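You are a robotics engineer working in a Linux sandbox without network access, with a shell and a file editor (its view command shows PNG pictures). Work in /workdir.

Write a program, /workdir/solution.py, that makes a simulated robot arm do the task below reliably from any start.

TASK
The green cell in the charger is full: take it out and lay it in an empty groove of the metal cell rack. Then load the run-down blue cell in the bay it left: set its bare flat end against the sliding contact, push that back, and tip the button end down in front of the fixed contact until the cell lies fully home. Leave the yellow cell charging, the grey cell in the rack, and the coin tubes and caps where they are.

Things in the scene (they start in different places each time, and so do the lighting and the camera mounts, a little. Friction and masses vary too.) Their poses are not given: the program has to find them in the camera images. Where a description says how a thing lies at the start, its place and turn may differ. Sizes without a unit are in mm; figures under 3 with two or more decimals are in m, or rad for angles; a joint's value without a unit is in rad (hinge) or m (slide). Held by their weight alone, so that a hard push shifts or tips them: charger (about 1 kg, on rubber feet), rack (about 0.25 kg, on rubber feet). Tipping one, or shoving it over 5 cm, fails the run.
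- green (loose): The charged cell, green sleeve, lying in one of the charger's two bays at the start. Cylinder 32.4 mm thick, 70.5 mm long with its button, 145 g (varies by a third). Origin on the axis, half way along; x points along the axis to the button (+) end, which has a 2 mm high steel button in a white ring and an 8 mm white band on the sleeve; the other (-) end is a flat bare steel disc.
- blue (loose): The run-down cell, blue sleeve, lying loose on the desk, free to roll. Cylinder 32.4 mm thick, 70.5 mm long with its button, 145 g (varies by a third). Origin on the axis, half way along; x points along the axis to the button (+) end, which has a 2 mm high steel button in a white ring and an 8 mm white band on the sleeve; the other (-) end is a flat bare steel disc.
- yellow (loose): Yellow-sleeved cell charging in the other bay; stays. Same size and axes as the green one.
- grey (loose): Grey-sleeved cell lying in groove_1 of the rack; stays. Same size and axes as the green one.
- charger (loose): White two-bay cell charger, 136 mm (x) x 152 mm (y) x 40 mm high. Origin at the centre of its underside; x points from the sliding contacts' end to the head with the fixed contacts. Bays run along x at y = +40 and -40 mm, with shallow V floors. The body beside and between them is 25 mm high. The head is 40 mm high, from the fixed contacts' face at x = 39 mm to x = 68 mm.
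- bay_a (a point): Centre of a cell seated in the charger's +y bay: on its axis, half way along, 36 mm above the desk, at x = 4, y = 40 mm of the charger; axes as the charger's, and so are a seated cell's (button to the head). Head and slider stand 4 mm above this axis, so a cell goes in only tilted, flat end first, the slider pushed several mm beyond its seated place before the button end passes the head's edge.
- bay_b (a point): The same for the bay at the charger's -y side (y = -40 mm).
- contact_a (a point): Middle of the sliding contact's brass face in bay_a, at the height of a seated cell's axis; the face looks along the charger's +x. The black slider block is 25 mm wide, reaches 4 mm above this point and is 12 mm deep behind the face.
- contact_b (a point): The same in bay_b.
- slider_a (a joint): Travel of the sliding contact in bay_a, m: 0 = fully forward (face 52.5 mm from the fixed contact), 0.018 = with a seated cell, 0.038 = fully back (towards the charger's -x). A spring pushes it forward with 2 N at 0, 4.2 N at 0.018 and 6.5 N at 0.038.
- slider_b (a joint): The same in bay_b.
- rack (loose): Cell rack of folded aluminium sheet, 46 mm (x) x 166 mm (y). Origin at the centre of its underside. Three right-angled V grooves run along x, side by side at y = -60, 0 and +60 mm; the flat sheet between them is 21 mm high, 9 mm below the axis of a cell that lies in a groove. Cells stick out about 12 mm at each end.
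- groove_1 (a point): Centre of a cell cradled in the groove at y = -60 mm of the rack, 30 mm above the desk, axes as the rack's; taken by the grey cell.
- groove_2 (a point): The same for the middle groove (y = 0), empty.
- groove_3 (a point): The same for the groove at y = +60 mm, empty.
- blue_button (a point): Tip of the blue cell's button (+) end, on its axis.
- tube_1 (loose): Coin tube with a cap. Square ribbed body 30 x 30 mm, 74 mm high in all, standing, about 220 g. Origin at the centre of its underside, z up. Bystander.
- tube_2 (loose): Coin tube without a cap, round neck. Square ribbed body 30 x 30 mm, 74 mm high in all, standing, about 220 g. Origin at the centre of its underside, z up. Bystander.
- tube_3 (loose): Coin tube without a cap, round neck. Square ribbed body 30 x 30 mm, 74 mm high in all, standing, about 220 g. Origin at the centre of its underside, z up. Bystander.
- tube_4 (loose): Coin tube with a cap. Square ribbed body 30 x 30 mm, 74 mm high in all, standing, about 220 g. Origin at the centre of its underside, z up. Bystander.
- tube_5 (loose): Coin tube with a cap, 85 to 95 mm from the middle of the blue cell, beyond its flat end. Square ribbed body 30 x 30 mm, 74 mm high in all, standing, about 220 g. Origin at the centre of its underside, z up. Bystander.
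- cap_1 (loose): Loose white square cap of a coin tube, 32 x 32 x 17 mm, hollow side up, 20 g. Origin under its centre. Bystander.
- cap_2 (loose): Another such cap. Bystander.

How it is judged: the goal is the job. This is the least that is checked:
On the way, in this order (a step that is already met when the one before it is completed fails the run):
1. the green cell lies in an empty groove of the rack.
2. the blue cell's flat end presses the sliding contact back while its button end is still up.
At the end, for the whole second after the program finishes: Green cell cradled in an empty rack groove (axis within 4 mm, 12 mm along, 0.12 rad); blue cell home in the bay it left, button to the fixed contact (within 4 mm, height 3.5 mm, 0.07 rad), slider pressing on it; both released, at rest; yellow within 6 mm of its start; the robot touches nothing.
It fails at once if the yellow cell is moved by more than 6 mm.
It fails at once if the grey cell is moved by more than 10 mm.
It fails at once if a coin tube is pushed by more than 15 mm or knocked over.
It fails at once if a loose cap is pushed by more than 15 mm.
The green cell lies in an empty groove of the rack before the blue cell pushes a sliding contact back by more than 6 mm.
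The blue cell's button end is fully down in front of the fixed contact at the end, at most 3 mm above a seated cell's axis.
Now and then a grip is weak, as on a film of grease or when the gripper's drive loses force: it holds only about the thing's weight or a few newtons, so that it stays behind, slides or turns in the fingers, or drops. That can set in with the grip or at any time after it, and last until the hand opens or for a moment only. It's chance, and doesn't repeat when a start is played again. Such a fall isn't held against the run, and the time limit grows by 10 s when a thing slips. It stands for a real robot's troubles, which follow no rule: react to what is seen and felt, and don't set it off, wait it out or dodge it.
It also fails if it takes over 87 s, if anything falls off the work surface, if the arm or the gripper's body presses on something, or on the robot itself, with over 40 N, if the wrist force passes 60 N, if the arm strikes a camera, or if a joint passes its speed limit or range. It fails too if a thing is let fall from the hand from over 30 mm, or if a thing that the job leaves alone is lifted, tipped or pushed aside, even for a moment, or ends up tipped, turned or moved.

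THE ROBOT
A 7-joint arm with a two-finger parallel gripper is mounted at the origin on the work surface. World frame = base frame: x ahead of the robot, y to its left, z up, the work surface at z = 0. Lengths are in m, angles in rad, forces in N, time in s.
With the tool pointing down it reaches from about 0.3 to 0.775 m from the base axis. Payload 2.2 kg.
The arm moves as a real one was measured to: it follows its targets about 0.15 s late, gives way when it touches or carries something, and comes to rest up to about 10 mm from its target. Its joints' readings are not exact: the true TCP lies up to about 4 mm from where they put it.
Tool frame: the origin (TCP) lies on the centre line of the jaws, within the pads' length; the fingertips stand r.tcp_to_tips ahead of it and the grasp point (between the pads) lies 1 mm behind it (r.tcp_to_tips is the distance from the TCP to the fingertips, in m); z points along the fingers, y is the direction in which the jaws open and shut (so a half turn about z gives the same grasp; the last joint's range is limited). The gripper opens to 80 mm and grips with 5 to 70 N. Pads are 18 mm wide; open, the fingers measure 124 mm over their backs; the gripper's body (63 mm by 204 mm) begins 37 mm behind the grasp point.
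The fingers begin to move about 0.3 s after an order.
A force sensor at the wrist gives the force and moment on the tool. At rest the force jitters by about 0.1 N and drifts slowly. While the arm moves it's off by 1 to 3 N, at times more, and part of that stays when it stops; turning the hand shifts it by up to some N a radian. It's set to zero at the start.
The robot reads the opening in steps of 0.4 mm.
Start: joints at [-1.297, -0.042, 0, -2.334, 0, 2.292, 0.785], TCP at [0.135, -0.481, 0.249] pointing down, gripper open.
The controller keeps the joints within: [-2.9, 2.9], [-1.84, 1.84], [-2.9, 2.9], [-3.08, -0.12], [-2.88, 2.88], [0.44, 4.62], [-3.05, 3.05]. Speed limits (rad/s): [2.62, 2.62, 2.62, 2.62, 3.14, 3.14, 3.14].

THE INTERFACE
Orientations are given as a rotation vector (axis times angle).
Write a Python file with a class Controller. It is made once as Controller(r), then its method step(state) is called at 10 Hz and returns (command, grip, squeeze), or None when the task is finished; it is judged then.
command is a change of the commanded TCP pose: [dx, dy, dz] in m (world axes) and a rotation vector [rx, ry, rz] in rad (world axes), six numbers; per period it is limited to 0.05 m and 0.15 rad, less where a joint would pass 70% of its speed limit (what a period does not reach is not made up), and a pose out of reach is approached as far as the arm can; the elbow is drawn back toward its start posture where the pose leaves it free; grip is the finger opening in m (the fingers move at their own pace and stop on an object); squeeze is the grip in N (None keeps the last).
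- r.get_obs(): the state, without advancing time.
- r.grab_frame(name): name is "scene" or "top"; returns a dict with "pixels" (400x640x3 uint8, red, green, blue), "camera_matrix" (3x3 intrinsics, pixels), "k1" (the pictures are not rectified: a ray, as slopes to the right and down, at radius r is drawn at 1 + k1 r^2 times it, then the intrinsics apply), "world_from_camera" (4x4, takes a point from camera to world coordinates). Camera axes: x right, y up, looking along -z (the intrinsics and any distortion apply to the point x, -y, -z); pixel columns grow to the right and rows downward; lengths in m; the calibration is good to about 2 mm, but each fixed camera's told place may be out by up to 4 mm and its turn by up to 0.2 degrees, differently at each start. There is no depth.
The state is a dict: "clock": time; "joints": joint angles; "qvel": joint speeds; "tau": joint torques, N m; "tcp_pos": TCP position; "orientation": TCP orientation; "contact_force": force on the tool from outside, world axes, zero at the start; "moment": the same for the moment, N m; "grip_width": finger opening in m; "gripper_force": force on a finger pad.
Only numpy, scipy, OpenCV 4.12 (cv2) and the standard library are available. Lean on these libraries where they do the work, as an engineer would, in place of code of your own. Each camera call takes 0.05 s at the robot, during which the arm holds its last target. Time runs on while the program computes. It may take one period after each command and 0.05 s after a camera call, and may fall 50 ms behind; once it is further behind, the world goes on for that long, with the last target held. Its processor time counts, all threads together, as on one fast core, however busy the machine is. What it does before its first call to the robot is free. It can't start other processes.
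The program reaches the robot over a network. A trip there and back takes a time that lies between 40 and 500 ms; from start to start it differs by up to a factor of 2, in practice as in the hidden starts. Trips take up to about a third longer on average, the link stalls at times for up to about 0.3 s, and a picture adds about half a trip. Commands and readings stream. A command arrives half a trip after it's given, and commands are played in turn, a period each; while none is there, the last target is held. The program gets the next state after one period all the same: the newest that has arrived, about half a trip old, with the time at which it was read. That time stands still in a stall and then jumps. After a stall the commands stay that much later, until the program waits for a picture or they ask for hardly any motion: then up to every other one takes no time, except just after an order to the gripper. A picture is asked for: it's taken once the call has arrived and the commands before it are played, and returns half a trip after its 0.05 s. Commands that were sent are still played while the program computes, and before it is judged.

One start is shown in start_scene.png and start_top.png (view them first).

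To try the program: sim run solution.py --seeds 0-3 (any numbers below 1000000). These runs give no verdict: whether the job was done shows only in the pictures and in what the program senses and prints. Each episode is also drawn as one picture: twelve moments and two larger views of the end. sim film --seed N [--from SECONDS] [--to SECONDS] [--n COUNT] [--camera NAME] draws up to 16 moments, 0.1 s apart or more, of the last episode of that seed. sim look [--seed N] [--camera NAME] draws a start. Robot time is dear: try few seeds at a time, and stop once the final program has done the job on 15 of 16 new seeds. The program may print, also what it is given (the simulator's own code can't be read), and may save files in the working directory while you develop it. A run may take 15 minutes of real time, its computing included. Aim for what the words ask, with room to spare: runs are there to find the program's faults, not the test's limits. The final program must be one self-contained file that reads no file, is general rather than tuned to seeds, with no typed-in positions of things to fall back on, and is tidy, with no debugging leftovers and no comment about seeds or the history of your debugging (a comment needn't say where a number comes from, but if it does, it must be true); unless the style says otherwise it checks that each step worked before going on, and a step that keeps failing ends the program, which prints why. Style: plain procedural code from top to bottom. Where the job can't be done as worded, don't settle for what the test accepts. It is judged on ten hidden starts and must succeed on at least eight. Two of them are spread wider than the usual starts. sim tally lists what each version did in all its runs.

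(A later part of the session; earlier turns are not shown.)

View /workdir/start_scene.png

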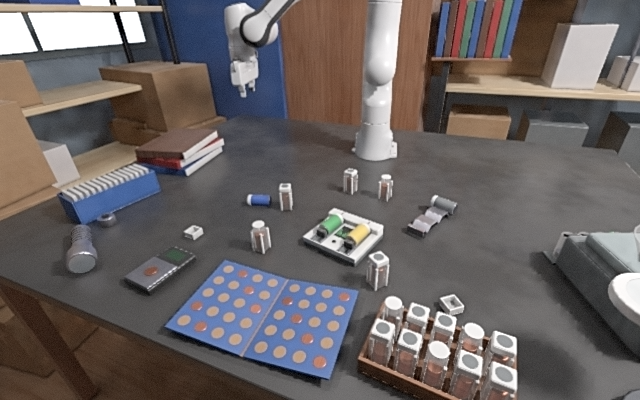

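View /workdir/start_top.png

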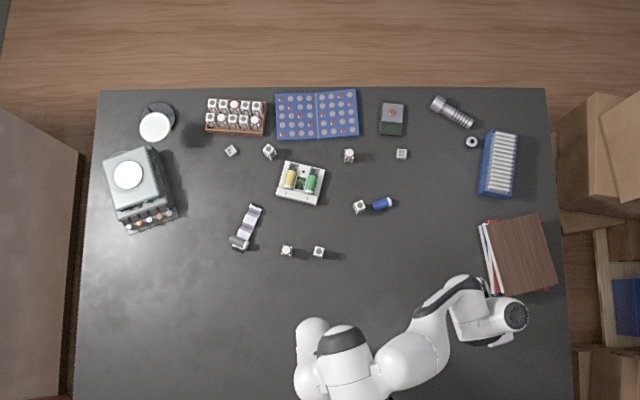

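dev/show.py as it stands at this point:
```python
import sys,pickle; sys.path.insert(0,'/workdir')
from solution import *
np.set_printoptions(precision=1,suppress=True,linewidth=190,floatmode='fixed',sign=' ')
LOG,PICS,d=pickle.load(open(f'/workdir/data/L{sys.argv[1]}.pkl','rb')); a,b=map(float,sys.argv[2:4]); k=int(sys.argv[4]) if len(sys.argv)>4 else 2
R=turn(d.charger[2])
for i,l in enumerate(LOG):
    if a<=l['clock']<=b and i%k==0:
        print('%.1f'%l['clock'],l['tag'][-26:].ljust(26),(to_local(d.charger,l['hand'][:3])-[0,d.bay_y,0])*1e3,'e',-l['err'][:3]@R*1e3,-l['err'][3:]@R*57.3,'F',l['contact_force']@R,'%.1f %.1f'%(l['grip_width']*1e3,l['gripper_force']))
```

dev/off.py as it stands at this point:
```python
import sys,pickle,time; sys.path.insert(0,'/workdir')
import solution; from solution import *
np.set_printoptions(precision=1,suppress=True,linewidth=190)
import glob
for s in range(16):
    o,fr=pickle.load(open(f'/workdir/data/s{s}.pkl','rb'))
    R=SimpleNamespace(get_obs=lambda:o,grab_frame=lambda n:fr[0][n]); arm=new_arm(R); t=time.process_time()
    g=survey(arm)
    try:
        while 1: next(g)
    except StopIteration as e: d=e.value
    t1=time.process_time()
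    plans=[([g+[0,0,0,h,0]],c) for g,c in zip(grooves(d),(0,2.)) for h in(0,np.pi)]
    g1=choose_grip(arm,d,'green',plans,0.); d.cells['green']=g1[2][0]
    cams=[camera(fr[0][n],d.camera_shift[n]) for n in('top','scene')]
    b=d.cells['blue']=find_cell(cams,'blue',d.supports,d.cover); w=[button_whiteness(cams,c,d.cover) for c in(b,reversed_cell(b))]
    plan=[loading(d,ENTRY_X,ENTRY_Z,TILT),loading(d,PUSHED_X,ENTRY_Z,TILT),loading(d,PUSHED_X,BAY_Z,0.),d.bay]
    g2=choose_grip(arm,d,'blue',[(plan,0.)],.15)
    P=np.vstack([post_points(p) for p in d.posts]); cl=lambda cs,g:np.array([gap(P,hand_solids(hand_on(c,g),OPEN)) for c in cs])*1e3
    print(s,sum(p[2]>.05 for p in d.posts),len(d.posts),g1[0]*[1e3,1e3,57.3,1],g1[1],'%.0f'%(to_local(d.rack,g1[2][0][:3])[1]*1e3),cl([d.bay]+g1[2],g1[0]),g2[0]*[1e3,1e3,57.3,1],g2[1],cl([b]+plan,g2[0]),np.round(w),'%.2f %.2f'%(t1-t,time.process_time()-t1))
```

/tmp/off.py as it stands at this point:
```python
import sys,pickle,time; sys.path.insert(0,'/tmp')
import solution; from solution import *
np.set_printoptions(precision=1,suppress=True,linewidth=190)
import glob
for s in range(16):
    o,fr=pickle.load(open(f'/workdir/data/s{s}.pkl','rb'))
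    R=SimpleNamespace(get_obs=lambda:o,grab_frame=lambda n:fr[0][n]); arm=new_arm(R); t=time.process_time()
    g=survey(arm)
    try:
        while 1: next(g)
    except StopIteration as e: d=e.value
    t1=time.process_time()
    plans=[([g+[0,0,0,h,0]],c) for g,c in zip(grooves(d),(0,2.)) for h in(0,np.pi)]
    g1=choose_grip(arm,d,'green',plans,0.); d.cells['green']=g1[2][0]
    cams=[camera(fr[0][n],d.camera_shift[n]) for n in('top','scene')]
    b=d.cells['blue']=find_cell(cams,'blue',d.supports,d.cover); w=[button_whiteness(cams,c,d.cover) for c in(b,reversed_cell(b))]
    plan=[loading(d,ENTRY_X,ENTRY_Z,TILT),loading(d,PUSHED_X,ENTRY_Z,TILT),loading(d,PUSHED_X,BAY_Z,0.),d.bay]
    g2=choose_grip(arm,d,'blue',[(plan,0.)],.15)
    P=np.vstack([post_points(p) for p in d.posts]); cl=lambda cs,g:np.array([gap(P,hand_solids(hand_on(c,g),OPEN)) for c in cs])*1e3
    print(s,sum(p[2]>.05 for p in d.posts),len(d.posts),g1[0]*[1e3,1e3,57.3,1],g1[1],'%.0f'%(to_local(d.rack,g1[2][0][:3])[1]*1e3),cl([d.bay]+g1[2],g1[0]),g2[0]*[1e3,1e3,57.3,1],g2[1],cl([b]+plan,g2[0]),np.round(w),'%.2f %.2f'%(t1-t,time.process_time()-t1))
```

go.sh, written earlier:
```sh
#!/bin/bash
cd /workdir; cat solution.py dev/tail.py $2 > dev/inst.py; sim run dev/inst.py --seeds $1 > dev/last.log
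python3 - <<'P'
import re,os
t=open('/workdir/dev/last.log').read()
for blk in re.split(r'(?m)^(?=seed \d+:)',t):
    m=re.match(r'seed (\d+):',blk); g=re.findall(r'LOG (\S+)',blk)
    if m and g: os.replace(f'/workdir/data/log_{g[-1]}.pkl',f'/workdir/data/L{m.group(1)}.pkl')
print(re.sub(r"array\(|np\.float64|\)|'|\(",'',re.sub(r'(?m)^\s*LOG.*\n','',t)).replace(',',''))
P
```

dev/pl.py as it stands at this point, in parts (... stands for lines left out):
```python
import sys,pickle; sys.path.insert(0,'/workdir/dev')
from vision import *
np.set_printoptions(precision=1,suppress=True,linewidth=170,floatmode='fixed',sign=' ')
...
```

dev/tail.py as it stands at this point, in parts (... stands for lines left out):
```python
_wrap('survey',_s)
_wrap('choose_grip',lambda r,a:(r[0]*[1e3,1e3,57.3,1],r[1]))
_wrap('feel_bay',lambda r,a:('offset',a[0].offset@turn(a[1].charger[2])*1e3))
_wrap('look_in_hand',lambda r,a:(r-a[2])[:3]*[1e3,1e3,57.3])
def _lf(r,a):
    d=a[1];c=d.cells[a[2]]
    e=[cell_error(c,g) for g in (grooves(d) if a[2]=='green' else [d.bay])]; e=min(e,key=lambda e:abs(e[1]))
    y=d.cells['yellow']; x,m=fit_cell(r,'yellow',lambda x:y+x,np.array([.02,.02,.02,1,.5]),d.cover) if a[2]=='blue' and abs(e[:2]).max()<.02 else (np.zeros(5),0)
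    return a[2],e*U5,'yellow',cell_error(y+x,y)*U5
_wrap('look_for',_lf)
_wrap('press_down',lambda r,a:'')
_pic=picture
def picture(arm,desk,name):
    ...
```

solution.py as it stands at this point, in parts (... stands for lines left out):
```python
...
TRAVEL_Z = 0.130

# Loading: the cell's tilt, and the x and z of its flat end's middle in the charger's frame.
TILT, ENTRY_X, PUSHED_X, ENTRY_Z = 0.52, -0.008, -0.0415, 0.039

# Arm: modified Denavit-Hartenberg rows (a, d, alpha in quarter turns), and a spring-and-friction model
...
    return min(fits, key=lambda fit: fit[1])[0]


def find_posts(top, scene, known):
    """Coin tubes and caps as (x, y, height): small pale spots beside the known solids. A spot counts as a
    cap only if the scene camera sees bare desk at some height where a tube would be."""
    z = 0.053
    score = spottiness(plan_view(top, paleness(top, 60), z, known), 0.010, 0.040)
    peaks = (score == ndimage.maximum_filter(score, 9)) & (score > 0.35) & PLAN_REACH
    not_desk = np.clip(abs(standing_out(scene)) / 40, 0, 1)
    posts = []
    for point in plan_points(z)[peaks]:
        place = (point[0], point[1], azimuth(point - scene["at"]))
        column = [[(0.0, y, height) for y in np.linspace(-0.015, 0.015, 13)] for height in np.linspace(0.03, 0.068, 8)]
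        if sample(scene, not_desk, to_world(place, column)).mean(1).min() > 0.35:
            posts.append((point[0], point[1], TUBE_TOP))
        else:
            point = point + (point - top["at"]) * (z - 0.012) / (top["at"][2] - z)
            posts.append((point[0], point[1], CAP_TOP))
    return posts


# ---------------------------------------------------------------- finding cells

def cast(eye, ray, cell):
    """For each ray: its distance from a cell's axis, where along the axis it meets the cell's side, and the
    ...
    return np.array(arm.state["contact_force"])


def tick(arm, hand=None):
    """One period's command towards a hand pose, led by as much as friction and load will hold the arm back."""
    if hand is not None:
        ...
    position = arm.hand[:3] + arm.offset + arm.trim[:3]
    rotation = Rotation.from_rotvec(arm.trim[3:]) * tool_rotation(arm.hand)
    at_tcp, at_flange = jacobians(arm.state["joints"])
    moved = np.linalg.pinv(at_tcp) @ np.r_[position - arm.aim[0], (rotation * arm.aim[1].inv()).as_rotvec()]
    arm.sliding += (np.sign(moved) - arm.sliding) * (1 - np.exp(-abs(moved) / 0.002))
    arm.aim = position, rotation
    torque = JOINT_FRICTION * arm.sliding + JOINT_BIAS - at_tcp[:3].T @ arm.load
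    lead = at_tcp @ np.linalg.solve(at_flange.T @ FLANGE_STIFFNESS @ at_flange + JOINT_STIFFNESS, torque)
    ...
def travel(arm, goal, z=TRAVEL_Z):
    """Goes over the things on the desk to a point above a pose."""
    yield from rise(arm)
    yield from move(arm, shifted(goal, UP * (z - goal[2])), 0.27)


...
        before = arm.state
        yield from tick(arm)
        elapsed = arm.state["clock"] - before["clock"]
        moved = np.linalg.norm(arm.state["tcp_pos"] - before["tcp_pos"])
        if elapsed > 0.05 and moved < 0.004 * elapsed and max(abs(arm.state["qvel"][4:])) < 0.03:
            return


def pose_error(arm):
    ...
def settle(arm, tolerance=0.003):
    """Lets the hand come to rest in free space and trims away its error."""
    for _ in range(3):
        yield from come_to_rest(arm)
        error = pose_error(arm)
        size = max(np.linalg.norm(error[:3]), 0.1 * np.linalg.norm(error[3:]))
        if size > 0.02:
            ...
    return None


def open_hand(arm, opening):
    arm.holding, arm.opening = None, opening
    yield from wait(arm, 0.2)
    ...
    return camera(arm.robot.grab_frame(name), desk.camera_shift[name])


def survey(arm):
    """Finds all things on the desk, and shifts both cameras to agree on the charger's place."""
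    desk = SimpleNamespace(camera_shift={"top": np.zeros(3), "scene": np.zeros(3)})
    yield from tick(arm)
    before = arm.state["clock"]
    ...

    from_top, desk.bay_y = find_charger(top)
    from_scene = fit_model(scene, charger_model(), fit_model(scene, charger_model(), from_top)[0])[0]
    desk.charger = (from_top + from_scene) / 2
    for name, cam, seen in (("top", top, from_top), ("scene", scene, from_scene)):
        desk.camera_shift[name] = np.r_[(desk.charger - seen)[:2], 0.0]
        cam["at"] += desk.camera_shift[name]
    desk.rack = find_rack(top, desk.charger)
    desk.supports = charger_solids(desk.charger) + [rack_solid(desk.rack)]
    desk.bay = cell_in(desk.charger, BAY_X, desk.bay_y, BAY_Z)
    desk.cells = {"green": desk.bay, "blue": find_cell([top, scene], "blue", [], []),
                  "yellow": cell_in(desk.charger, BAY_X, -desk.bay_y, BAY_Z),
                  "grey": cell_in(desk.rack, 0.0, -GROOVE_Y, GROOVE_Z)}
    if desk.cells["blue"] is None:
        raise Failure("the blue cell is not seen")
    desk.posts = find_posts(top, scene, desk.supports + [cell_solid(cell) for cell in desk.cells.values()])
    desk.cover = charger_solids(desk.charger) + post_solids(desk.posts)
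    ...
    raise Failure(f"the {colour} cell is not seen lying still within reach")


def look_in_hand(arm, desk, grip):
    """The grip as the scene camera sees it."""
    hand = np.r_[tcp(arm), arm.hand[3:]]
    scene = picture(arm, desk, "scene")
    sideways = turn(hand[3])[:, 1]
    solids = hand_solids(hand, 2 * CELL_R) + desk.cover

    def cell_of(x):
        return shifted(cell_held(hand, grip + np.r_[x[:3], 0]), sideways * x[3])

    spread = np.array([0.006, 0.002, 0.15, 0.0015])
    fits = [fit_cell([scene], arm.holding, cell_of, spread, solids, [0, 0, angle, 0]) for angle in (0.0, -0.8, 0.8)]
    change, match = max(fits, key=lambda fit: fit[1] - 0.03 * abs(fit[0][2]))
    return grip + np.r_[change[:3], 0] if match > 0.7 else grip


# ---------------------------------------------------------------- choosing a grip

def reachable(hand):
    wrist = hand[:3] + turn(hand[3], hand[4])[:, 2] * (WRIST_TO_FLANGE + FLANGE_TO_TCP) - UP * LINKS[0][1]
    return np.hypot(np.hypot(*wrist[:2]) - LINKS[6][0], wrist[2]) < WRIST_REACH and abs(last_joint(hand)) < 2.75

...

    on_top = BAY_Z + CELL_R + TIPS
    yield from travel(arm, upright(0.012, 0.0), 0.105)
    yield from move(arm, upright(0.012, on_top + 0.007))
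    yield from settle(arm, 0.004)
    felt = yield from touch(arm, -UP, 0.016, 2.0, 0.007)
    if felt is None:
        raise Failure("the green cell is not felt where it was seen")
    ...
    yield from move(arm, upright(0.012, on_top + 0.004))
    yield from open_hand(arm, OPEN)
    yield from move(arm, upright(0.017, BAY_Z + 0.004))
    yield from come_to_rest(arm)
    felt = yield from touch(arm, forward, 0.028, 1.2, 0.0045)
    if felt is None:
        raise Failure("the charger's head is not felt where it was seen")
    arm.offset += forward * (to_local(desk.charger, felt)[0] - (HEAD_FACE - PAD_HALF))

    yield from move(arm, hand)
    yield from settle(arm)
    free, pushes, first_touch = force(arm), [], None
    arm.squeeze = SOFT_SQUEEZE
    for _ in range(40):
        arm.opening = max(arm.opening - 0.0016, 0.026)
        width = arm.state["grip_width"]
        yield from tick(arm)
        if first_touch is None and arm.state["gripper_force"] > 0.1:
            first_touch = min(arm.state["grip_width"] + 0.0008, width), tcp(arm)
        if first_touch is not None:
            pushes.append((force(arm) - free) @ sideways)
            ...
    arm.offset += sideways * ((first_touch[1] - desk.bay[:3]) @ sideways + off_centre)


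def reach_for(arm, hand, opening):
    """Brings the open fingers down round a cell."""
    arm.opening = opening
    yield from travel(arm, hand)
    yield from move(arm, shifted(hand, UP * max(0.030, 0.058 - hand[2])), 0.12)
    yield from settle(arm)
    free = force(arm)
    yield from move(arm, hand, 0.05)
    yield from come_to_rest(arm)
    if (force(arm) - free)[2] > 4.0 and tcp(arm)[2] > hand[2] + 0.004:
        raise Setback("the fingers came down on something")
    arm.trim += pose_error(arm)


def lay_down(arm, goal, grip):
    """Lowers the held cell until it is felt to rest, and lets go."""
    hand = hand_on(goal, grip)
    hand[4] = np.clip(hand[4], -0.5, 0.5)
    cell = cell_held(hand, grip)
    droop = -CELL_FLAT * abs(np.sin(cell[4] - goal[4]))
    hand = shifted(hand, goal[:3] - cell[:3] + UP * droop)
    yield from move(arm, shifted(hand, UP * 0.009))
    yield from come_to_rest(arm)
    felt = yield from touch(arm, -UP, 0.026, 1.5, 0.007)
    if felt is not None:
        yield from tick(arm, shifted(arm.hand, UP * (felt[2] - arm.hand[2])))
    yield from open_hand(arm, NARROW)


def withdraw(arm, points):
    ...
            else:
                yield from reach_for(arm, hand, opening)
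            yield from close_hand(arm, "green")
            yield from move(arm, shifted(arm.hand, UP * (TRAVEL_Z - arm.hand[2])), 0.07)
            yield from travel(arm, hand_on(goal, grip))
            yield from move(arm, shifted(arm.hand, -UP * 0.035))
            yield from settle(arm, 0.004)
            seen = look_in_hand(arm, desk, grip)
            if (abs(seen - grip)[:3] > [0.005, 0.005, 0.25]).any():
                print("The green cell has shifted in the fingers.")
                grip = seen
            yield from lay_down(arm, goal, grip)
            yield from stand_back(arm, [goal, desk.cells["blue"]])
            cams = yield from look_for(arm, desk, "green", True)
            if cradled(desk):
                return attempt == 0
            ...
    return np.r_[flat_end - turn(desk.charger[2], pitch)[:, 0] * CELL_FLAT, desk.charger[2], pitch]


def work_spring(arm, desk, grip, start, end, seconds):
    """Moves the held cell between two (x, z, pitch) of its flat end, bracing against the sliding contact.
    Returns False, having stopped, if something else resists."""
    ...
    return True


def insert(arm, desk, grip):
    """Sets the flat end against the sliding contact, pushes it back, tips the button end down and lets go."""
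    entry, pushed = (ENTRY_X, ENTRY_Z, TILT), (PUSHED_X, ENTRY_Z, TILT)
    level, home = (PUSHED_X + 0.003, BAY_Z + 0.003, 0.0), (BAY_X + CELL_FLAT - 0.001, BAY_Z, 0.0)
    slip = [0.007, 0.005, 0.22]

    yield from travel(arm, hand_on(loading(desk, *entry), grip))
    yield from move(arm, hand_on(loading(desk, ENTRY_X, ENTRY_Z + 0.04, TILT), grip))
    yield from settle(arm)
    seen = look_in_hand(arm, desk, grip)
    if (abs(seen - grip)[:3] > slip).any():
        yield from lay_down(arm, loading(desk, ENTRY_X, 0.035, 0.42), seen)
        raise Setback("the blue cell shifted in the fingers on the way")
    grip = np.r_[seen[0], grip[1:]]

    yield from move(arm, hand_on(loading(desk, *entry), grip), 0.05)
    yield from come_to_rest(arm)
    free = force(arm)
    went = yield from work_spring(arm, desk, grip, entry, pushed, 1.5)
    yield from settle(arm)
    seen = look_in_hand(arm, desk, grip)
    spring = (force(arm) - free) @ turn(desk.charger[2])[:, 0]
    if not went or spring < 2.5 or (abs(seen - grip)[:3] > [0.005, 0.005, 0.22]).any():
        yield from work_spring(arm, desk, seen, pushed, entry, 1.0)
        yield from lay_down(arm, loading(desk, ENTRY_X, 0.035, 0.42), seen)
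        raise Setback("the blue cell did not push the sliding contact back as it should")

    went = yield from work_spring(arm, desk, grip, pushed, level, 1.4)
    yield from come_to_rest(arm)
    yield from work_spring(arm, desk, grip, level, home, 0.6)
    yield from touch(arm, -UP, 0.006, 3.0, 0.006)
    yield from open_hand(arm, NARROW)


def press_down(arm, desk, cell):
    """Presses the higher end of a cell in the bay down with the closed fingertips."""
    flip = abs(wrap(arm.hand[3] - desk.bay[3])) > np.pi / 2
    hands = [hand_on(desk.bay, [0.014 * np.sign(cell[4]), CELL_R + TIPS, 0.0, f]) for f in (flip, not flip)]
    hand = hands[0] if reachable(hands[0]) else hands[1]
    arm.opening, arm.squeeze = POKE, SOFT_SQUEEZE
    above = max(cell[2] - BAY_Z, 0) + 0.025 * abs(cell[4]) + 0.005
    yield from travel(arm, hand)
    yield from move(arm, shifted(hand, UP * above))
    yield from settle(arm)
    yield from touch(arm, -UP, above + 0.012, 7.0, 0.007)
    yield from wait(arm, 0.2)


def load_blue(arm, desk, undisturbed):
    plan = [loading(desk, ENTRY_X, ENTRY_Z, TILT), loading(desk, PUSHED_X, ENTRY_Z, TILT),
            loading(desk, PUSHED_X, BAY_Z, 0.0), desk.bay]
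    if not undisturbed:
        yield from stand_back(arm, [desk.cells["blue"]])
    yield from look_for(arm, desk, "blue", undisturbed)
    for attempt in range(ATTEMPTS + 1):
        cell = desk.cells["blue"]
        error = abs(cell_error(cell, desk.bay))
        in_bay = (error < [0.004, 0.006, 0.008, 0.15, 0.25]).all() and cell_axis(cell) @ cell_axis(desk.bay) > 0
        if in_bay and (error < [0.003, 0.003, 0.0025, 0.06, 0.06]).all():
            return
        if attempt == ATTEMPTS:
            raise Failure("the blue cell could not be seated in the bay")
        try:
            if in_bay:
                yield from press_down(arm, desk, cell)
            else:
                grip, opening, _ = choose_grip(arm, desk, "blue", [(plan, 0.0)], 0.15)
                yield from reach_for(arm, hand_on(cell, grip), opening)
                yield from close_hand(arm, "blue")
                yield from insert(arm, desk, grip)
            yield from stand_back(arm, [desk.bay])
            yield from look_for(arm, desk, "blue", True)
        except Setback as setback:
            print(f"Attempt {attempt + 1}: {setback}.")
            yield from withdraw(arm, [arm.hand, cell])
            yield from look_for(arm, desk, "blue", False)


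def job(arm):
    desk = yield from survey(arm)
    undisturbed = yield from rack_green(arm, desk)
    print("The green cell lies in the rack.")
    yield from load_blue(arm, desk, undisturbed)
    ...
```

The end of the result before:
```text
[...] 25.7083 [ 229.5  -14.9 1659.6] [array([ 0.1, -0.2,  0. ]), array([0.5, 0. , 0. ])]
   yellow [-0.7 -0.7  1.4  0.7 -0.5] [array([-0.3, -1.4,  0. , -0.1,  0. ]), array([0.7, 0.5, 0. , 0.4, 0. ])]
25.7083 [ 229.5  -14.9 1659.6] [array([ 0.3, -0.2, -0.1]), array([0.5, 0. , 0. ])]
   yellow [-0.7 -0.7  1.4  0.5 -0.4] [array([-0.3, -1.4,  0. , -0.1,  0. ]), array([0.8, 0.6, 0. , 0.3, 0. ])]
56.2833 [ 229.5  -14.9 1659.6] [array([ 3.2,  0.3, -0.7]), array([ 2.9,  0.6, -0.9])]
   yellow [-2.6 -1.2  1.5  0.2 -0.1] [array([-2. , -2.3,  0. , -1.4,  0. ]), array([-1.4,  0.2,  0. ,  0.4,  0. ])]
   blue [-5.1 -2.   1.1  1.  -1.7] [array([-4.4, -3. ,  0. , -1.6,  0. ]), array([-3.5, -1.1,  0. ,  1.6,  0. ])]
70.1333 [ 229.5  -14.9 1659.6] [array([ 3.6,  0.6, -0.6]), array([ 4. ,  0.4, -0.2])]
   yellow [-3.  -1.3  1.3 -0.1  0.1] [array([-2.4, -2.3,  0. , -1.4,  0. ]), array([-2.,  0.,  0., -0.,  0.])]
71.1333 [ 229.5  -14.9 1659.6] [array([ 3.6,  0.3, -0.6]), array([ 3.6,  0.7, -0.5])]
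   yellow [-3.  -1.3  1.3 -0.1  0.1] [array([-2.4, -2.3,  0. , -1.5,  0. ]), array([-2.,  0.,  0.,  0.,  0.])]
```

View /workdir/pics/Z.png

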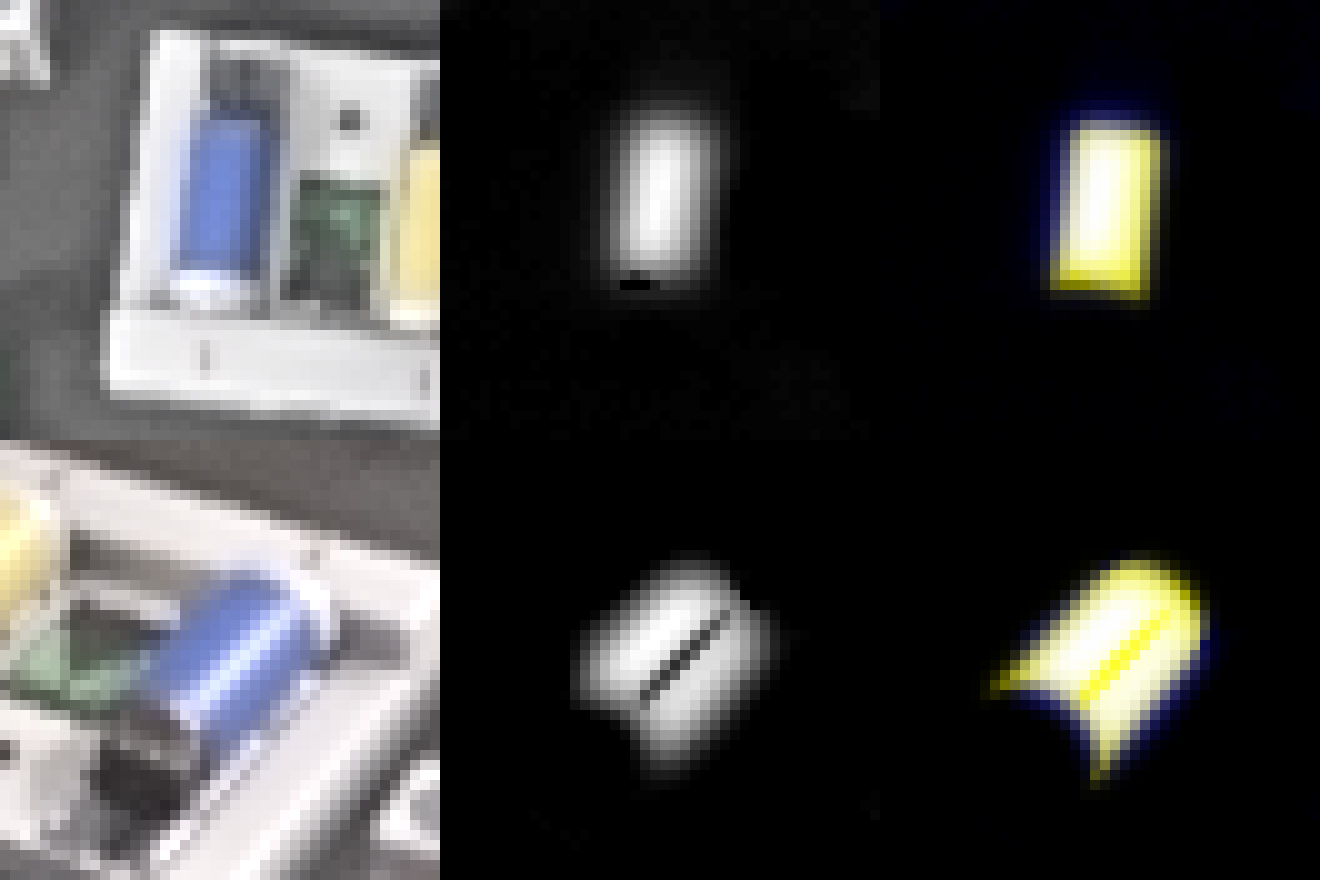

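```bash
cd /workdir; cat > dev/moved.py <<'E'
import sys,pickle; sys.path.insert(0,'/workdir')
from solution import *
np.set_printoptions(precision=1,suppress=True,linewidth=190)
def moved(s):
    LOG,PICS,d=pickle.load(open(f'/workdir/data/L{s}.pkl','rb'))
    S=[(t,c) for t,n,c,h in PICS if n=='scene']; out=[]
    g=np.arange(-.016,.016,.001)
    for t,c in S[1:]:
        r=[]
        for y in(np.sign(d.bay_y)*-.068,):
            P=to_world(d.charger,np.dstack([*np.meshgrid(g-.062,g+y,indexing='ij'),np.full((32,32),.025)]))
            a=sample(S[0][1],S[0][1]['rgb'].astype(np.float32).mean(2),P); im=c['rgb'].astype(np.float32).mean(2)
            def f(x):
                b=sample(c,im,P+turn(d.charger[2])@[x[0]/1e3,x[1]/1e3,0]); return -np.corrcoef(a.ravel(),b.ravel())[0,1]
            r.append(optimize.minimize(f,[0,0],method='Nelder-Mead',options={'initial_simplex':[[0,0],[-2,0],[0,2]]}).x)
        out.append('%.0fs %s'%(t,r[0]))
    print(s,' '.join(out))
for s in sys.argv[1:]: moved(s)
E
python3 dev/moved.py 6; python3 dev/show.py 6 78 84 3
```

```text
6 20s [-0.3  0.3] 26s [-0.1  0. ] 26s [-0.1  0. ] 46s [-0.1  0.1] 50s [-0.2  0.4] 56s [-2.3 -0.3] 65s [-2.6 -0.1] 70s [-2.7 -0.3] 71s [-2.8 -0.2] 78s [-2.7 -0.1] 82s [-2.7 -0. ]
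78.0 t/settle/come_to_rest/wait [ 21.8   0.0  97.8] e [ 2.8  1.9 -2.2] [ 0.5  0.3  0.3] F [-0.1  1.9 -2.5] 31.8 44.2
78.6 insert/move                [21.5 -0.0 92.9] e [ 2.0  1.3  3.7] [ 0.3  0.4  0.2] F [-0.3  1.9 -2.1] 31.8 44.2
78.9 insert/move                [20.0 -0.0 73.3] e [ 0.4 -0.1 24.4] [ 0.0  0.5  0.1] F [-0.3  3.0 -1.4] 31.8 44.2
79.2 insert/move                [18.8 -0.0 57.3] e [  2.1   0.1  24.1] [ 0.1 -0.3  0.0] F [ 1.0  1.8 -2.1] 31.8 44.2
79.5 insert/come_to_rest/wait   [ 18.7   0.0  56.0] e [ 0.3 -0.1  4.6] [ 0.0 -0.3 -0.0] F [-0.8  2.4 -2.7] 31.8 44.2
79.8 insert/come_to_rest/wait   [ 18.7   0.0  56.0] e [-1.5 -0.6  1.0] [-0.1 -0.3 -0.0] F [-0.4  1.4 -1.8] 31.8 44.2
80.1 insert/work_spring         [17.3 -0.0 56.0] e [-0.3 -0.7  1.3] [-0.1 -0.3 -0.1] F [-0.4  1.8 -1.8] 31.8 44.2
80.4 insert/work_spring         [10.3 -0.0 56.0] e [ 6.3 -0.7  1.5] [-0.2 -0.2 -0.1] F [-0.3  1.8 -2.3] 31.8 44.2
80.7 insert/work_spring         [ 0.2 -0.0 56.0] e [12.0 -0.7  2.7] [-0.2 -0.1 -0.1] F [ 1.9  2.0 -0.9] 31.8 44.2
81.0 insert/work_spring         [-9.3 -0.0 56.0] e [12.0 -0.7  2.7] [-0.3 -0.1 -0.2] F [ 3.0  1.8 -0.5] 31.8 44.2
81.3 insert/work_spring         [-14.4   0.0  56.0] e [ 7.2 -0.5  2.7] [-0.4 -0.1 -0.2] F [ 4.6  2.2  0.8] 31.8 44.2
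81.6 t/settle/come_to_rest/wait [-14.8  -0.0  56.0] e [ 0.6 -0.5  2.7] [-0.5 -0.2 -0.3] F [ 5.2  3.2  1.7] 31.8 44.2
81.9 t/settle/come_to_rest/wait [-14.8  -0.0  56.0] e [-1.0 -0.6  2.7] [-0.5 -0.3 -0.3] F [ 5.1  2.9  1.9] 31.8 44.2
82.4 insert/work_spring         [-13.2  -0.0  55.9] e [-2.6 -0.6  2.8] [ -0.5 -15.0  -0.2] F [ 5.2  2.8  1.5] 31.8 44.2
82.7 insert/work_spring         [  0.4   0.0  55.9] e [-24.4  -0.9  -4.9] [-0.6 -8.2 -0.0] F [ 6.3  2.1  5.0] 31.8 44.2
83.0 insert/work_spring         [ 13.9   0.0  55.9] e [-19.1  -2.9  -6.3] [-0.2 -1.2 -0.1] F [ 3.5  2.0 -0.6] 31.8 44.2
83.3 insert/lay_down/move       [17.9 -0.0 57.1] e [-7.6 -2.0 -5.4] [-0.2 -3.9  0.0] F [ 1.2  1.5 -0.5] 31.8 44.2
83.6 lay_down/come_to_rest/wait [ 18.7   0.0  58.3] e [-3.4 -1.6 -4.4] [-0.3 -5.7 -0.0] F [-1.9  1.9 -2.3] 31.8 44.2
83.9 lay_down/come_to_rest/wait [ 18.7   0.0  58.3] e [-1.0 -1.6 -4.0] [ 0.1 -0.9  0.1] F [-0.6  1.7 -2.1] 31.8 44.2
```

```bash
cd /workdir; cat > dev/ed.py <<'E'
import re
s=open('/workdir/solution.py').read()
def rep(a,b):
    global s
    assert s.count(a)==1,(s.count(a),a); s=s.replace(a,b)
def fn(name,new):
    global s
    m=re.search(r'(?ms)^def %s\(.*?(?=\n\n\n)'%name,s); assert m,name
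    s=s[:m.start()]+new.strip('\n')+s[m.end():]
def save(): open('/workdir/solution.py','w').write(s)
E
python3 - <<'E'
import sys; sys.path.insert(0,'/workdir/dev')
from ed import *
rep("TILT, ENTRY_X, PUSHED_X, ENTRY_Z = 0.52, -0.008, -0.0415, 0.039","TILT, ENTRY_X, PUSHED_X, ENTRY_Z = 0.52, -0.007, -0.0365, 0.039")
fn('find_posts','''
def find_posts(top, scene, known):
    """Coin tubes and caps as (x, y, height): small pale spots on the bare desk beside the known solids. A spot
    counts as a cap only if the scene camera sees nothing but desk at some height where a tube would be."""
    z = 0.053
    score = spottiness(plan_view(top, paleness(top, 60), z, known), 0.010, 0.040)
    on_blue = plan_view(top, np.float32(sleeve_colour(top["rgb"], "blue") > 20), z, known)
    peaks = (score == ndimage.maximum_filter(score, 9)) & (score > 0.35) & PLAN_REACH
    peaks &= cv2.GaussianBlur(on_blue, (0, 0), 0.015 / PLAN_STEP) < 0.25
    not_desk = np.clip(abs(standing_out(scene)) / 40, 0, 1)
    column = [[(0.0, y, height) for y in np.linspace(-0.015, 0.015, 13)] for height in np.linspace(0.03, 0.068, 8)]
    posts = []
    for point in plan_points(z)[peaks]:
        place = (point[0], point[1], azimuth(point - scene["at"]))
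        if np.quantile(sample(scene, not_desk, to_world(place, column)), 0.8, axis=1).min() > 0.3:
            posts.append((point[0], point[1], TUBE_TOP))
        else:
            point = point + (point - top["at"]) * (z - 0.012) / (top["at"][2] - z)
            posts.append((point[0], point[1], CAP_TOP))
    return posts
''')
rep('''    moved = np.linalg.pinv(at_tcp) @ np.r_[position - arm.aim[0], (rotation * arm.aim[1].inv()).as_rotvec()]
    arm.sliding += (np.sign(moved) - arm.sliding) * (1 - np.exp(-abs(moved) / 0.002))
''','''    slide(arm, np.linalg.pinv(at_tcp) @ np.r_[position - arm.aim[0], (rotation * arm.aim[1].inv()).as_rotvec()])
''')
rep('''def tick(arm, hand=None):''','''def slide(arm, turns):
    """Notes that the joints are to turn by these angles, which sets the way their friction acts."""
    arm.sliding += (np.sign(turns) - arm.sliding) * (1 - np.exp(-abs(turns) / 0.002))


def tick(arm, hand=None):''')
fn('eased','''
def eased(cruise, ramp):
    """Shares done after each period of a move that would take cruise seconds at full speed, with ramps."""
    speeds = np.convolve(np.ones(int(np.ceil(cruise / PERIOD))), np.ones(int(np.ceil(ramp / PERIOD))))
    return np.cumsum(speeds) / speeds.sum()
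''')
fn('move','''
def move(arm, goal, speed=0.10, until=lambda: False):
    """Swings the hand smoothly round the base to a pose. Returns False if it had to stop on the way."""
    start, end = (np.r_[np.hypot(*pose[:2]), azimuth(pose), pose[2:]] for pose in (arm.hand, goal))
    change = end - start
    length = np.linalg.norm(change[:3] * [1, (start[0] + end[0]) / 2, 1])
    twist = np.hypot(*change[3:])
    ramp = np.clip(np.sqrt(max(length / 0.5, twist / 2.0)), 0.1, 0.6)
    cruise = max(length / speed, twist / 1.3, abs(change[3] - change[1]) / 1.7, abs(change[1]) / 1.0, ramp)
    for share in eased(cruise, ramp):
        radius, angle, *rest = start + change * share
        yield from tick(arm, [radius * np.cos(angle), radius * np.sin(angle), *rest])
        if until():
            return False
    return True
''')
fn('rise','''
def rise(arm, z=TRAVEL_Z, speed=0.2):
    if arm.hand[2] < z - 0.002:
        yield from move(arm, shifted(arm.hand, UP * (z - arm.hand[2])), speed)
''')
rep("UP * (z - goal[2])), 0.27)","UP * (z - goal[2])), 0.38)")
rep('''moved < 0.004 * elapsed and max(abs(arm.state["qvel"][4:])) < 0.03:
            return''','''moved < 0.008 * elapsed and turned < 0.04 * elapsed:
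            return''')
rep('''        moved = np.linalg.norm(arm.state["tcp_pos"] - before["tcp_pos"])
''','''        moved = np.linalg.norm(arm.state["tcp_pos"] - before["tcp_pos"])
        turned = (Rotation.from_rotvec(arm.state["orientation"])
                  * Rotation.from_rotvec(before["orientation"]).inv()).magnitude()
''')
fn('settle','''
def correct(arm, error):
    """Takes out an error of the resting hand. A joint that stopped short gets a longer lead; one that ran
    on only needs its friction led the other way."""
    at_tcp = jacobians(arm.state["joints"])[0]
    turns = np.linalg.pinv(at_tcp) @ error
    short = np.clip(0.5 + 0.5 * arm.sliding * np.sign(turns), 0, 1)
    slide(arm, turns)
    step = at_tcp @ (turns * short)
    arm.trim += step
    arm.aim = arm.aim[0] + step[:3], Rotation.from_rotvec(step[3:]) * arm.aim[1]


def settle(arm, tolerance=0.004):
    """Lets the hand come to rest in free space and corrects its pose until the error is small."""
    for _ in range(3):
        yield from come_to_rest(arm)
        error = pose_error(arm)
        size = max(np.linalg.norm(error[:3]), 0.1 * np.linalg.norm(error[3:]))
        if size < 0.02:
            correct(arm, error)
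        if size < tolerance:
            return
    if size >= 0.02:
        raise Failure("the hand does not reach its target")
''')
rep('''def open_hand(arm, opening):''','''def give_way(arm):
    """Stops pressing down on what the hand rests on."""
    yield from tick(arm, shifted(arm.hand, UP * max(tcp(arm)[2] - arm.hand[2], 0)))


def open_hand(arm, opening):''')
rep('''    desk.charger = (from_top + from_scene) / 2
''','''    note_charger(desk, (from_top + from_scene) / 2)
''')
rep('''    desk = SimpleNamespace(camera_shift={"top": np.zeros(3), "scene": np.zeros(3)})''','''    desk = SimpleNamespace(camera_shift={"top": np.zeros(3), "scene": np.zeros(3)}, cells={})''')
rep('''    desk.rack = find_rack(top, desk.charger)
    desk.supports = charger_solids(desk.charger) + [rack_solid(desk.rack)]
    desk.bay = cell_in(desk.charger, BAY_X, desk.bay_y, BAY_Z)
    desk.cells = {"green": desk.bay, "blue": find_cell([top, scene], "blue", [], []),
                  "yellow": cell_in(desk.charger, BAY_X, -desk.bay_y, BAY_Z),
                  "grey": cell_in(desk.rack, 0.0, -GROOVE_Y, GROOVE_Z)}
''','''    desk.rack = find_rack(top, desk.charger)
    desk.supports = charger_solids(desk.charger) + [rack_solid(desk.rack)]
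    desk.cells.update(green=desk.bay, blue=find_cell([top, scene], "blue", [], []),
                      grey=cell_in(desk.rack, 0.0, -GROOVE_Y, GROOVE_Z))
''')
rep('''def survey(arm):''','''def note_charger(desk, place):
    desk.charger = place
    desk.bay = cell_in(place, BAY_X, desk.bay_y, BAY_Z)
    desk.cells["yellow"] = cell_in(place, BAY_X, -desk.bay_y, BAY_Z)


def survey(arm):''')
fn('look_in_hand','''
def look_in_hand(arm, desk, grip):
    """The grip as the scene camera shows it, if the held cell has clearly shifted; otherwise as given."""
    yield from come_to_rest(arm)
    hand = np.r_[tcp(arm), arm.hand[3:]]
    scene = picture(arm, desk, "scene")
    sideways = turn(hand[3])[:, 1]
    solids = hand_solids(hand, 2 * CELL_R) + desk.cover

    def cell_of(x):
        return shifted(cell_held(hand, grip + np.r_[x[:3], 0]), sideways * x[3])

    spread = np.array([0.006, 0.002, 0.3, 0.0015])
    fits = [fit_cell([scene], arm.holding, cell_of, spread, solids, [0, 0, angle, 0]) for angle in (0.0, -0.8, 0.8)]
    change, match = max(fits, key=lambda fit: fit[1] - 0.03 * abs(fit[0][2]))
    if match < 0.7 or (abs(change[:3]) < [0.009, 0.007, 0.2]).all():
        return grip
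    print(f"The {arm.holding} cell has shifted in the fingers.")
    return grip + np.r_[change[:3], 0]
''')
rep('''    yield from settle(arm, 0.004)
    felt = yield from touch(arm, -UP, 0.016, 2.0, 0.007)''','''    yield from come_to_rest(arm)
    felt = yield from touch(arm, -UP, 0.018, 2.0, 0.007)''')
rep("upright(0.012, on_top + 0.007))","upright(0.012, on_top + 0.009))")
rep('''    yield from move(arm, hand)
    yield from settle(arm)
    free, pushes''','''    yield from move(arm, hand)
    yield from settle(arm, 0.003)
    free, pushes''')
rep("arm.opening - 0.0016, 0.026","arm.opening - 0.002, 0.026")
rep('''arm.state["grip_width"] + 0.0008, width''','''arm.state["grip_width"] + 0.001, width''')
fn('reach_for','''
def reach_for(arm, hand, opening):
    """Brings the open fingers down round a cell."""
    arm.opening = opening
    yield from travel(arm, hand)
    yield from move(arm, shifted(hand, UP * 0.032), 0.2)
    yield from settle(arm, 0.006)
    free = force(arm)
    yield from move(arm, hand, 0.05, lambda: (force(arm) - free)[2] > 4.0)
    yield from come_to_rest(arm)
    if (force(arm) - free)[2] > 3.0 and tcp(arm)[2] > hand[2] + 0.004:
        raise Setback("the fingers came down on something")
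    yield from move(arm, hand)
    if np.linalg.norm(pose_error(arm)[:3]) > 0.002:
        yield from settle(arm, 0.003)
''')
fn('lay_down','''
def lay_down(arm, goal, grip):
    """Lowers the held cell until it is felt to rest, and lets go."""
    hand = hand_on(goal, grip)
    hand[4] = np.clip(hand[4], -0.5, 0.5)
    cell = cell_held(hand, grip)
    droop = -CELL_FLAT * abs(np.sin(cell[4] - goal[4]))
    hand = shifted(hand, goal[:3] - cell[:3] + UP * droop)
    yield from move(arm, shifted(hand, UP * min(0.020, max(arm.hand[2] - hand[2], 0.004))), 0.2)
    yield from settle(arm, 0.006)
    yield from touch(arm, -UP, 0.036, 1.7, 0.009)
    yield from give_way(arm)
    yield from open_hand(arm, NARROW)
''')
rep('''            yield from move(arm, shifted(arm.hand, UP * (TRAVEL_Z - arm.hand[2])), 0.07)
            yield from travel(arm, hand_on(goal, grip))
            yield from move(arm, shifted(arm.hand, -UP * 0.035))
            yield from settle(arm, 0.004)
            seen = look_in_hand(arm, desk, grip)
            if (abs(seen - grip)[:3] > [0.005, 0.005, 0.25]).any():
                print("The green cell has shifted in the fingers.")
                grip = seen
''','''            yield from rise(arm, speed=0.08)
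            if attempt == 0:
                grip = yield from look_in_hand(arm, desk, grip)
            yield from travel(arm, hand_on(goal, grip))
''')
rep('''            cams = yield from look_for(arm, desk, "green", True)''','''            yield from look_for(arm, desk, "green", True)''')
rep('''def work_spring(''','''def flat_end(desk, cell):
    """The x, z and pitch that loading takes for a cell."""
    x, _, z = to_local(desk.charger, cell[:3] + cell_axis(cell) * CELL_FLAT)
    return np.array([x, z, cell[4]])


def work_spring(''')
fn('work_spring','''
def work_spring(arm, desk, grip, end, seconds, free=None):
    """Moves the held cell's flat end to an (x, z, pitch), bracing against the sliding contact. Given the force
    felt with the cell hanging free, it stops and returns False if more than the spring resists."""
    start = flat_end(desk, cell_held(arm.hand, grip))
    for share in eased(seconds, 0.3):
        x, z, pitch = start + (end - start) * share
        cell = loading(desk, x, z, pitch)
        pushed = max(SLIDER_FACE - x, 0.0)
        spring = SPRING_PRELOAD * min(pushed / 0.002, 1.0) + SPRING_RATE * pushed
        arm.load = cell_axis(cell) * spring / np.cos(pitch) - CELL_WEIGHT * UP
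        yield from tick(arm, hand_on(cell, grip))
        if free is not None and ((force(arm) - free) @ turn(desk.charger[2]) > [6.8, np.inf, 9.0]).any():
            return False
    return True


def give_up_grip(arm, desk, grip, why):
    """Leaves the blue cell leaning on the charger's head, from where it can be gripped anew."""
    yield from lay_down(arm, loading(desk, ENTRY_X - 0.003, BAY_Z - 0.001, 0.40), grip)
    raise Setback(why)


def back_out(arm, desk, grip, why):
    """Raises the button end, lets the sliding contact come forward gently, and gives up the grip."""
    x = flat_end(desk, cell_held(arm.hand, grip))[0]
    yield from work_spring(arm, desk, grip, (x, ENTRY_Z, TILT), 0.5)
    yield from work_spring(arm, desk, grip, (ENTRY_X, ENTRY_Z + 0.003, TILT), 0.6)
    yield from give_up_grip(arm, desk, grip, why)
''')
fn('insert','''
def insert(arm, desk, grip):
    """Sets the flat end against the sliding contact, pushes it back, tips the button end down and lets go."""
    forward = turn(desk.charger[2])[:, 0]
    yield from travel(arm, hand_on(desk.bay, grip), TRAVEL_Z - 0.01)
    seen = yield from look_in_hand(arm, desk, grip)
    if abs(seen[2] - grip[2]) > 0.2 or abs(seen[0] - grip[0]) > 0.015:
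        yield from give_up_grip(arm, desk, seen, "the blue cell did not keep its place in the fingers")
    grip = np.r_[seen[0], grip[1:]]

    entry = hand_on(loading(desk, ENTRY_X, ENTRY_Z, TILT), grip)
    yield from move(arm, shifted(entry, UP * 0.022), 0.2)
    yield from settle(arm)
    free = force(arm)
    yield from move(arm, entry, 0.04, lambda: (force(arm) - free)[2] > 4.0)
    yield from come_to_rest(arm)
    if (force(arm) - free)[2] > 3.0:
        yield from give_up_grip(arm, desk, grip, "the blue cell met something on its way into the bay")
    correct(arm, pose_error(arm))

    free = force(arm)
    felt = yield from touch(arm, -forward, 0.022, 1.3, 0.007)
    if felt is None:
        yield from back_out(arm, desk, grip, "the sliding contact is not felt")
    x, z, _ = flat_end(desk, cell_held(np.r_[felt, arm.hand[3:]], grip))
    grip[0] += (x - (HEAD_TOP - z) * np.tan(TILT) - SLIDER_FACE) * np.cos(TILT)

    went = yield from work_spring(arm, desk, grip, (PUSHED_X, ENTRY_Z, TILT), 0.6, free)
    yield from come_to_rest(arm)
    if not went or (force(arm) - free) @ forward < 3.0:
        yield from back_out(arm, desk, grip, "the sliding contact does not push back as it should")
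    arm.trim[:3] += forward * (pose_error(arm)[:3] @ forward)

    went = yield from work_spring(arm, desk, grip, (PUSHED_X, BAY_Z + 0.002, 0.0), 1.1, free)
    yield from come_to_rest(arm)
    if not went or ((force(arm) - free)[2] > 4.5 and tcp(arm)[2] > arm.hand[2] + 0.003):
        yield from back_out(arm, desk, grip, "the button end does not go down in front of the fixed contact")
    yield from work_spring(arm, desk, grip, (BAY_X + CELL_FLAT - 0.001, BAY_Z + 0.001, 0.0), 0.2)
    yield from touch(arm, -UP, 0.007, 3.0, 0.006)
    yield from give_way(arm)
    yield from open_hand(arm, NARROW)
''')
fn('press_down','''
def press_down(arm, desk, cell):
    """Presses the higher end of a cell in the bay down with the fingertips. Returns whether it is then felt
    to lie at a seated cell's height."""
    hands = [hand_on(desk.bay, [0.016 * np.sign(cell[4]), CELL_R + TIPS, 0.0, flip]) for flip in (0, 1)]
    hand = min(hands, key=lambda h: abs(last_joint(h) - last_joint(arm.hand)) + 10 * (not reachable(h)))
    arm.opening, arm.squeeze = POKE, SOFT_SQUEEZE
    above = max(cell[2] - BAY_Z, 0) + 0.025 * abs(cell[4]) + 0.008
    yield from travel(arm, hand)
    yield from move(arm, shifted(hand, UP * above), 0.2)
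    yield from settle(arm)
    felt = yield from touch(arm, -UP, above + 0.016, 7.0, 0.007)
    yield from come_to_rest(arm)
    return felt is not None and tcp(arm)[2] < hand[2] + 0.0018
''')
fn('load_blue','''
def load_blue(arm, desk, undisturbed):
    if not undisturbed:
        yield from stand_back(arm, [desk.cells["blue"]])
    yield from look_for(arm, desk, "blue", undisturbed)
    pressed = felt_home = False
    for attempt in range(ATTEMPTS + 1):
        cell = desk.cells["blue"]
        error = abs(cell_error(cell, desk.bay))
        in_bay = (error < [0.006, 0.006, 0.007, 0.15, 0.2]).all() and cell_axis(cell) @ cell_axis(desk.bay) > 0
        if in_bay and (felt_home or (error[1:] < [0.003, 0.0025, 0.06, 0.06]).all()):
            return
        if attempt == ATTEMPTS:
            raise Failure("the blue cell could not be seated in the bay")
        pressed, felt_home, lost = in_bay and not pressed, False, False
        try:
            if pressed:
                felt_home = yield from press_down(arm, desk, cell)
            else:
                plan = [loading(desk, ENTRY_X, ENTRY_Z, TILT), loading(desk, PUSHED_X, ENTRY_Z, TILT),
                        loading(desk, PUSHED_X, BAY_Z, 0.0), desk.bay]
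                grip, opening, _ = choose_grip(arm, desk, "blue", [(plan, 0.0)], 0.15)
                yield from reach_for(arm, hand_on(cell, grip), opening)
                yield from close_hand(arm, "blue")
                yield from rise(arm, speed=0.12)
                yield from insert(arm, desk, grip)
        except Setback as setback:
            print(f"Attempt {attempt + 1}: {setback}.")
            lost = True
        yield from withdraw(arm, [desk.bay, arm.hand])
        top, _ = yield from look_for(arm, desk, "blue", not lost)
        note_charger(desk, fit_model(top, charger_model(), desk.charger)[0])
''')
save()
t=open('/workdir/dev/tail.py').read()
t=t.replace("_wrap('look_in_hand',lambda r,a:(r-a[2])[:3]*[1e3,1e3,57.3])","""_fc=fit_cell
def fit_cell(*a):
    r=_fc(*a)
    if len(a)==6 and (a[5][2]==0 or abs(r[0][2])>.3): print(_t(),'  inhand',a[1],r[0]*[1e3,1e3,57.3,1e3],'%.2f'%r[1])
    return r
_ws=work_spring
def work_spring(arm,desk,grip,end,sec,free=None):
    if free is not None: print(_t(),'  ws along %.1f'%(grip[0]*1e3),'F',(force(arm)-free)@turn(desk.charger[2]),'e',-pose_error(arm)[:3]@turn(desk.charger[2])*1e3)
    return (yield from _ws(arm,desk,grip,end,sec,free))
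_nc=note_charger
def note_charger(d,p):
    if hasattr(d,'charger'): print(_t(),'charger moved',(p-d.charger)*[1e3,1e3,57.3],'blue',cell_error(d.cells['blue'],cell_in(p,BAY_X,d.bay_y,BAY_Z))*U5)
    _nc(d,p)""").replace("_wrap('press_down',lambda r,a:'')","_wrap('press_down',lambda r,a:r)")
t=t.replace("    y=d.cells['yellow']; x,m=fit_cell(r,'yellow',lambda x:y+x,np.array([.02,.02,.02,1,.5]),d.cover) if a[2]=='blue' and abs(e[:2]).max()<.02 else (np.zeros(5),0)\n    return a[2],e*U5,'yellow',cell_error(y+x,y)*U5","    return a[2],e*U5")
open('/workdir/dev/tail.py','w').write(t)
E
OMP_NUM_THREADS=1 python3 dev/off.py | cut -c1-150; dev/go.sh 0,6
```

```text
0 6 12 [0.  1.5 0.  1. ] 0.054 60 [ 84.6 224.3] [ 0.   1.5 10.   0. ] 0.054 [39.9 90.  62.3 86.7 91.9] [206.  98.] 1.31 0.19
1 8 13 [0.  1.5 0.  1. ] 0.054 60 [12.1 69.3] [ 0.   1.5 15.   1. ] 0.054 [54.5 24.2 13.3 18.7 23. ] [220.  93.] 1.27 0.22
2 8 13 [0.  1.5 0.  1. ] 0.054 60 [64.4 78.8] [ 0.   1.5 10.   1. ] 0.054 [46.8 67.4 84.5 61.8 56.6] [213.  76.] 1.29 0.22
3 8 13 [0.  1.5 0.  1. ] 0.054 60 [ 46.  110.2] [ 0.   1.5 10.   0. ] 0.054 [37.6 51.4 36.1 47.4 49.4] [237.  59.] 1.22 0.21
4 7 13 [0.  1.5 0.  1. ] 0.054 60 [ 96.2 148.3] [ 0.   1.5 10.   1. ] 0.054 [39.  96.8 98.5 96.3 96.3] [243.  80.] 1.20 0.19
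5 7 11 [0.  1.5 0.  1. ] 0.054 60 [ 70.  143.1] [ 0.   1.5 10.   1. ] 0.054 [38.2 76.3 48.5 72.1 76.6] [202.  63.] 1.25 0.19
6 9 13 [0.  1.5 0.  1. ] 0.054 0 [15.  52.2] [ 0.   1.5 15.   0. ] 0.054 [47.7 28.  12.7 22.2 27.1] [195.  69.] 1.21 0.31
7 8 13 [0.  1.5 0.  1. ] 0.054 60 [ 84.3 105.7] [ 0.   1.5 10.   1. ] 0.054 [38.7 89.4 69.2 85.9 90. ] [229.  76.] 1.18 0.19
8 8 14 [0.  1.5 0.  1. ] 0.054 60 [89.9 99.4] [ 0.   1.5 10.   1. ] 0.054 [ 33.5  90.9 119.2  86.9  81.7] [173.  65.] 1.18 0.21
9 7 13 [0.  1.5 0.  1. ] 0.054 60 [ 81.1 105.5] [ 0.   1.5 10.   1. ] 0.054 [44.8 86.7 58.9 83.2 88.4] [201.  74.] 1.24 0.20
10 7 13 [ 0.   1.5 15.   1. ] 0.054 60 [ 6.3 81.5] [ 0.   1.5 20.   1. ] 0.054 [48.  15.9 15.9  6.7  8.5] [197.  77.] 1.25 0.38
11 7 12 [0.  1.5 0.  1. ] 0.054 60 [113.2  52.6] [ 0.   1.5 10.   1. ] 0.054 [ 24.4 114.6 111.9 113.6 114.3] [213.  82.] 1.27 0.19
12 7 13 [0.  1.5 0.  1. ] 0.054 60 [ 17.2 130.9] [ 0.   1.5 10.   0. ] 0.054 [38.5 25.6  9.9 19.7 24.2] [231.  53.] 1.22 0.22
13 7 13 [0.  1.5 0.  1. ] 0.054 60 [79.4 89.4] [ 0.   1.5 10.   1. ] 0.054 [42.4 85.  61.7 81.3 85.9] [206. 112.] 1.22 0.21
14 7 12 [0.  1.5 0.  1. ] 0.054 60 [117.2  85.6] [ 0.   1.5 10.   1. ] 0.054 [ 47.6 120.3  92.9 117.1 111.9] [204.  92.] 1.25 0.23
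15 7 13 [0.  1.5 0.  1. ] 0.054 0 [48.9 16. ] [ 0.   1.5 10.   1. ] 0.054 [47.1 56.1 70.1 48.1 46.1] [210. 115.] 1.31 0.32
seed 0: ran 83.23 s 1.97 s of it while the program computed
  peaks forces smoothed over 0.04 s; joint_speed as a share of its limit: {wrist_N: 12.41 joint_speed: 0.44}
  printed:
      0.0 survey lag 0.49 chg [ 585.7  -63.7 -202.4] rack [399.6 435.2 286.9] blue [ 527.4 -275.3   16.2   36.     0. ] tubes 6 12
      0.0 choose_grip [0.  1.5 0.  1. ] 0.054
     11.9 feel_bay offset [-2.6 -1.3  1.8]
     14.3   inhand green [-2.8 -0.5  1.1 -0.3] 0.98
     14.3   inhand green [  4.9  -0.8 -42.1  -0.3] 0.91
     14.3   inhand green [-19.2  -4.6  73.   -1.3] 0.95
     22.9 look_for green [-2.2  1.7  3.9  8.7  4.3]
    Attempt 1: the green cell does not lie in a groove.
     26.3 look_for green [-2.2  1.6  3.9  8.5  4.2]
     26.3 choose_grip [0.  1.5 0.  1. ] 0.054
     42.2 look_for green [-1.2  1.9  3.8  9.8  4.3]
    Attempt 2: the green cell does not lie in a groove.
     45.5 look_for green [-1.3  1.9  3.7  9.8  4.2]
     45.5 choose_grip [0.  1.5 0.  1. ] 0.054
     59.5 look_for green [-2.5  3.   4.2  9.4  4.2]
    Attempt 3: the green cell does not lie in a groove.
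     62.9 look_for green [-2.4  3.1  4.3  9.6  4.3]
     62.9 choose_grip [0.  1.5 0.  1. ] 0.054
     77.8 look_for green [0.3 2.7 4.3 9.4 4.3]
    Attempt 4: the green cell does not lie in a groove.
     81.2 look_for green [0.3 2.7 4.2 9.7 4.3]
    Stopped: the green cell could not be laid in the rack.
seed 6: ran 50.71 s 0.93 s of it while the program computed
  peaks forces smoothed over 0.04 s; joint_speed as a share of its limit: {wrist_N: 14.27 joint_speed: 0.46}
  printed:
      0.0 survey lag 0.47 chg [595.2  26.3 174.2] rack [528.3 190.3 126.1] blue [ 455.4 -365.2   16.2  -77.9    0. ] tubes 10 13
      0.0 choose_grip [0.  1.5 0.  1. ] 0.054
     12.8 feel_bay offset [ 0.  -0.5  1.7]
     15.3   inhand green [-4.8  1.7  1.9  0.8] 0.98
     15.3   inhand green [ 16.5  -6.1 -45.8  -0.2] 0.96
     22.5 look_for green [-1.3  0.6  1.6  5.7 -3.7]
    The green cell lies in the rack.
     22.5 look_for blue [ 94.7 443.3 -19.8 -71.4   0. ]
     22.5 choose_grip [ 0.   1.5 15.   0. ] 0.054
     36.4   inhand blue [-4.1  0.2  4.2  0. ] 0.98
     36.4   inhand blue [ 23.   -4.9 -47.2  -0.6] 0.94
     40.7   ws along -2.4 F [ 2.1 -0.1  0.8] e [5.8 1.2 0.5]
     42.1   ws along -2.4 F [ 4.5 -0.6  4.5] e [-1.2  1.5  1.7]
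     48.6 look_for blue [-2.3 -1.3  1.4  1.  -1.9]
     48.6 charger moved [ 0.6 -0.1  0.1] blue [-1.8 -1.4  1.4  0.9 -1.9]
    The blue cell is home.
seed 0 drawn picture: /workdir/pics/film_23_0.png
seed 6 drawn picture: /workdir/pics/film_23_6.png
2 run
```

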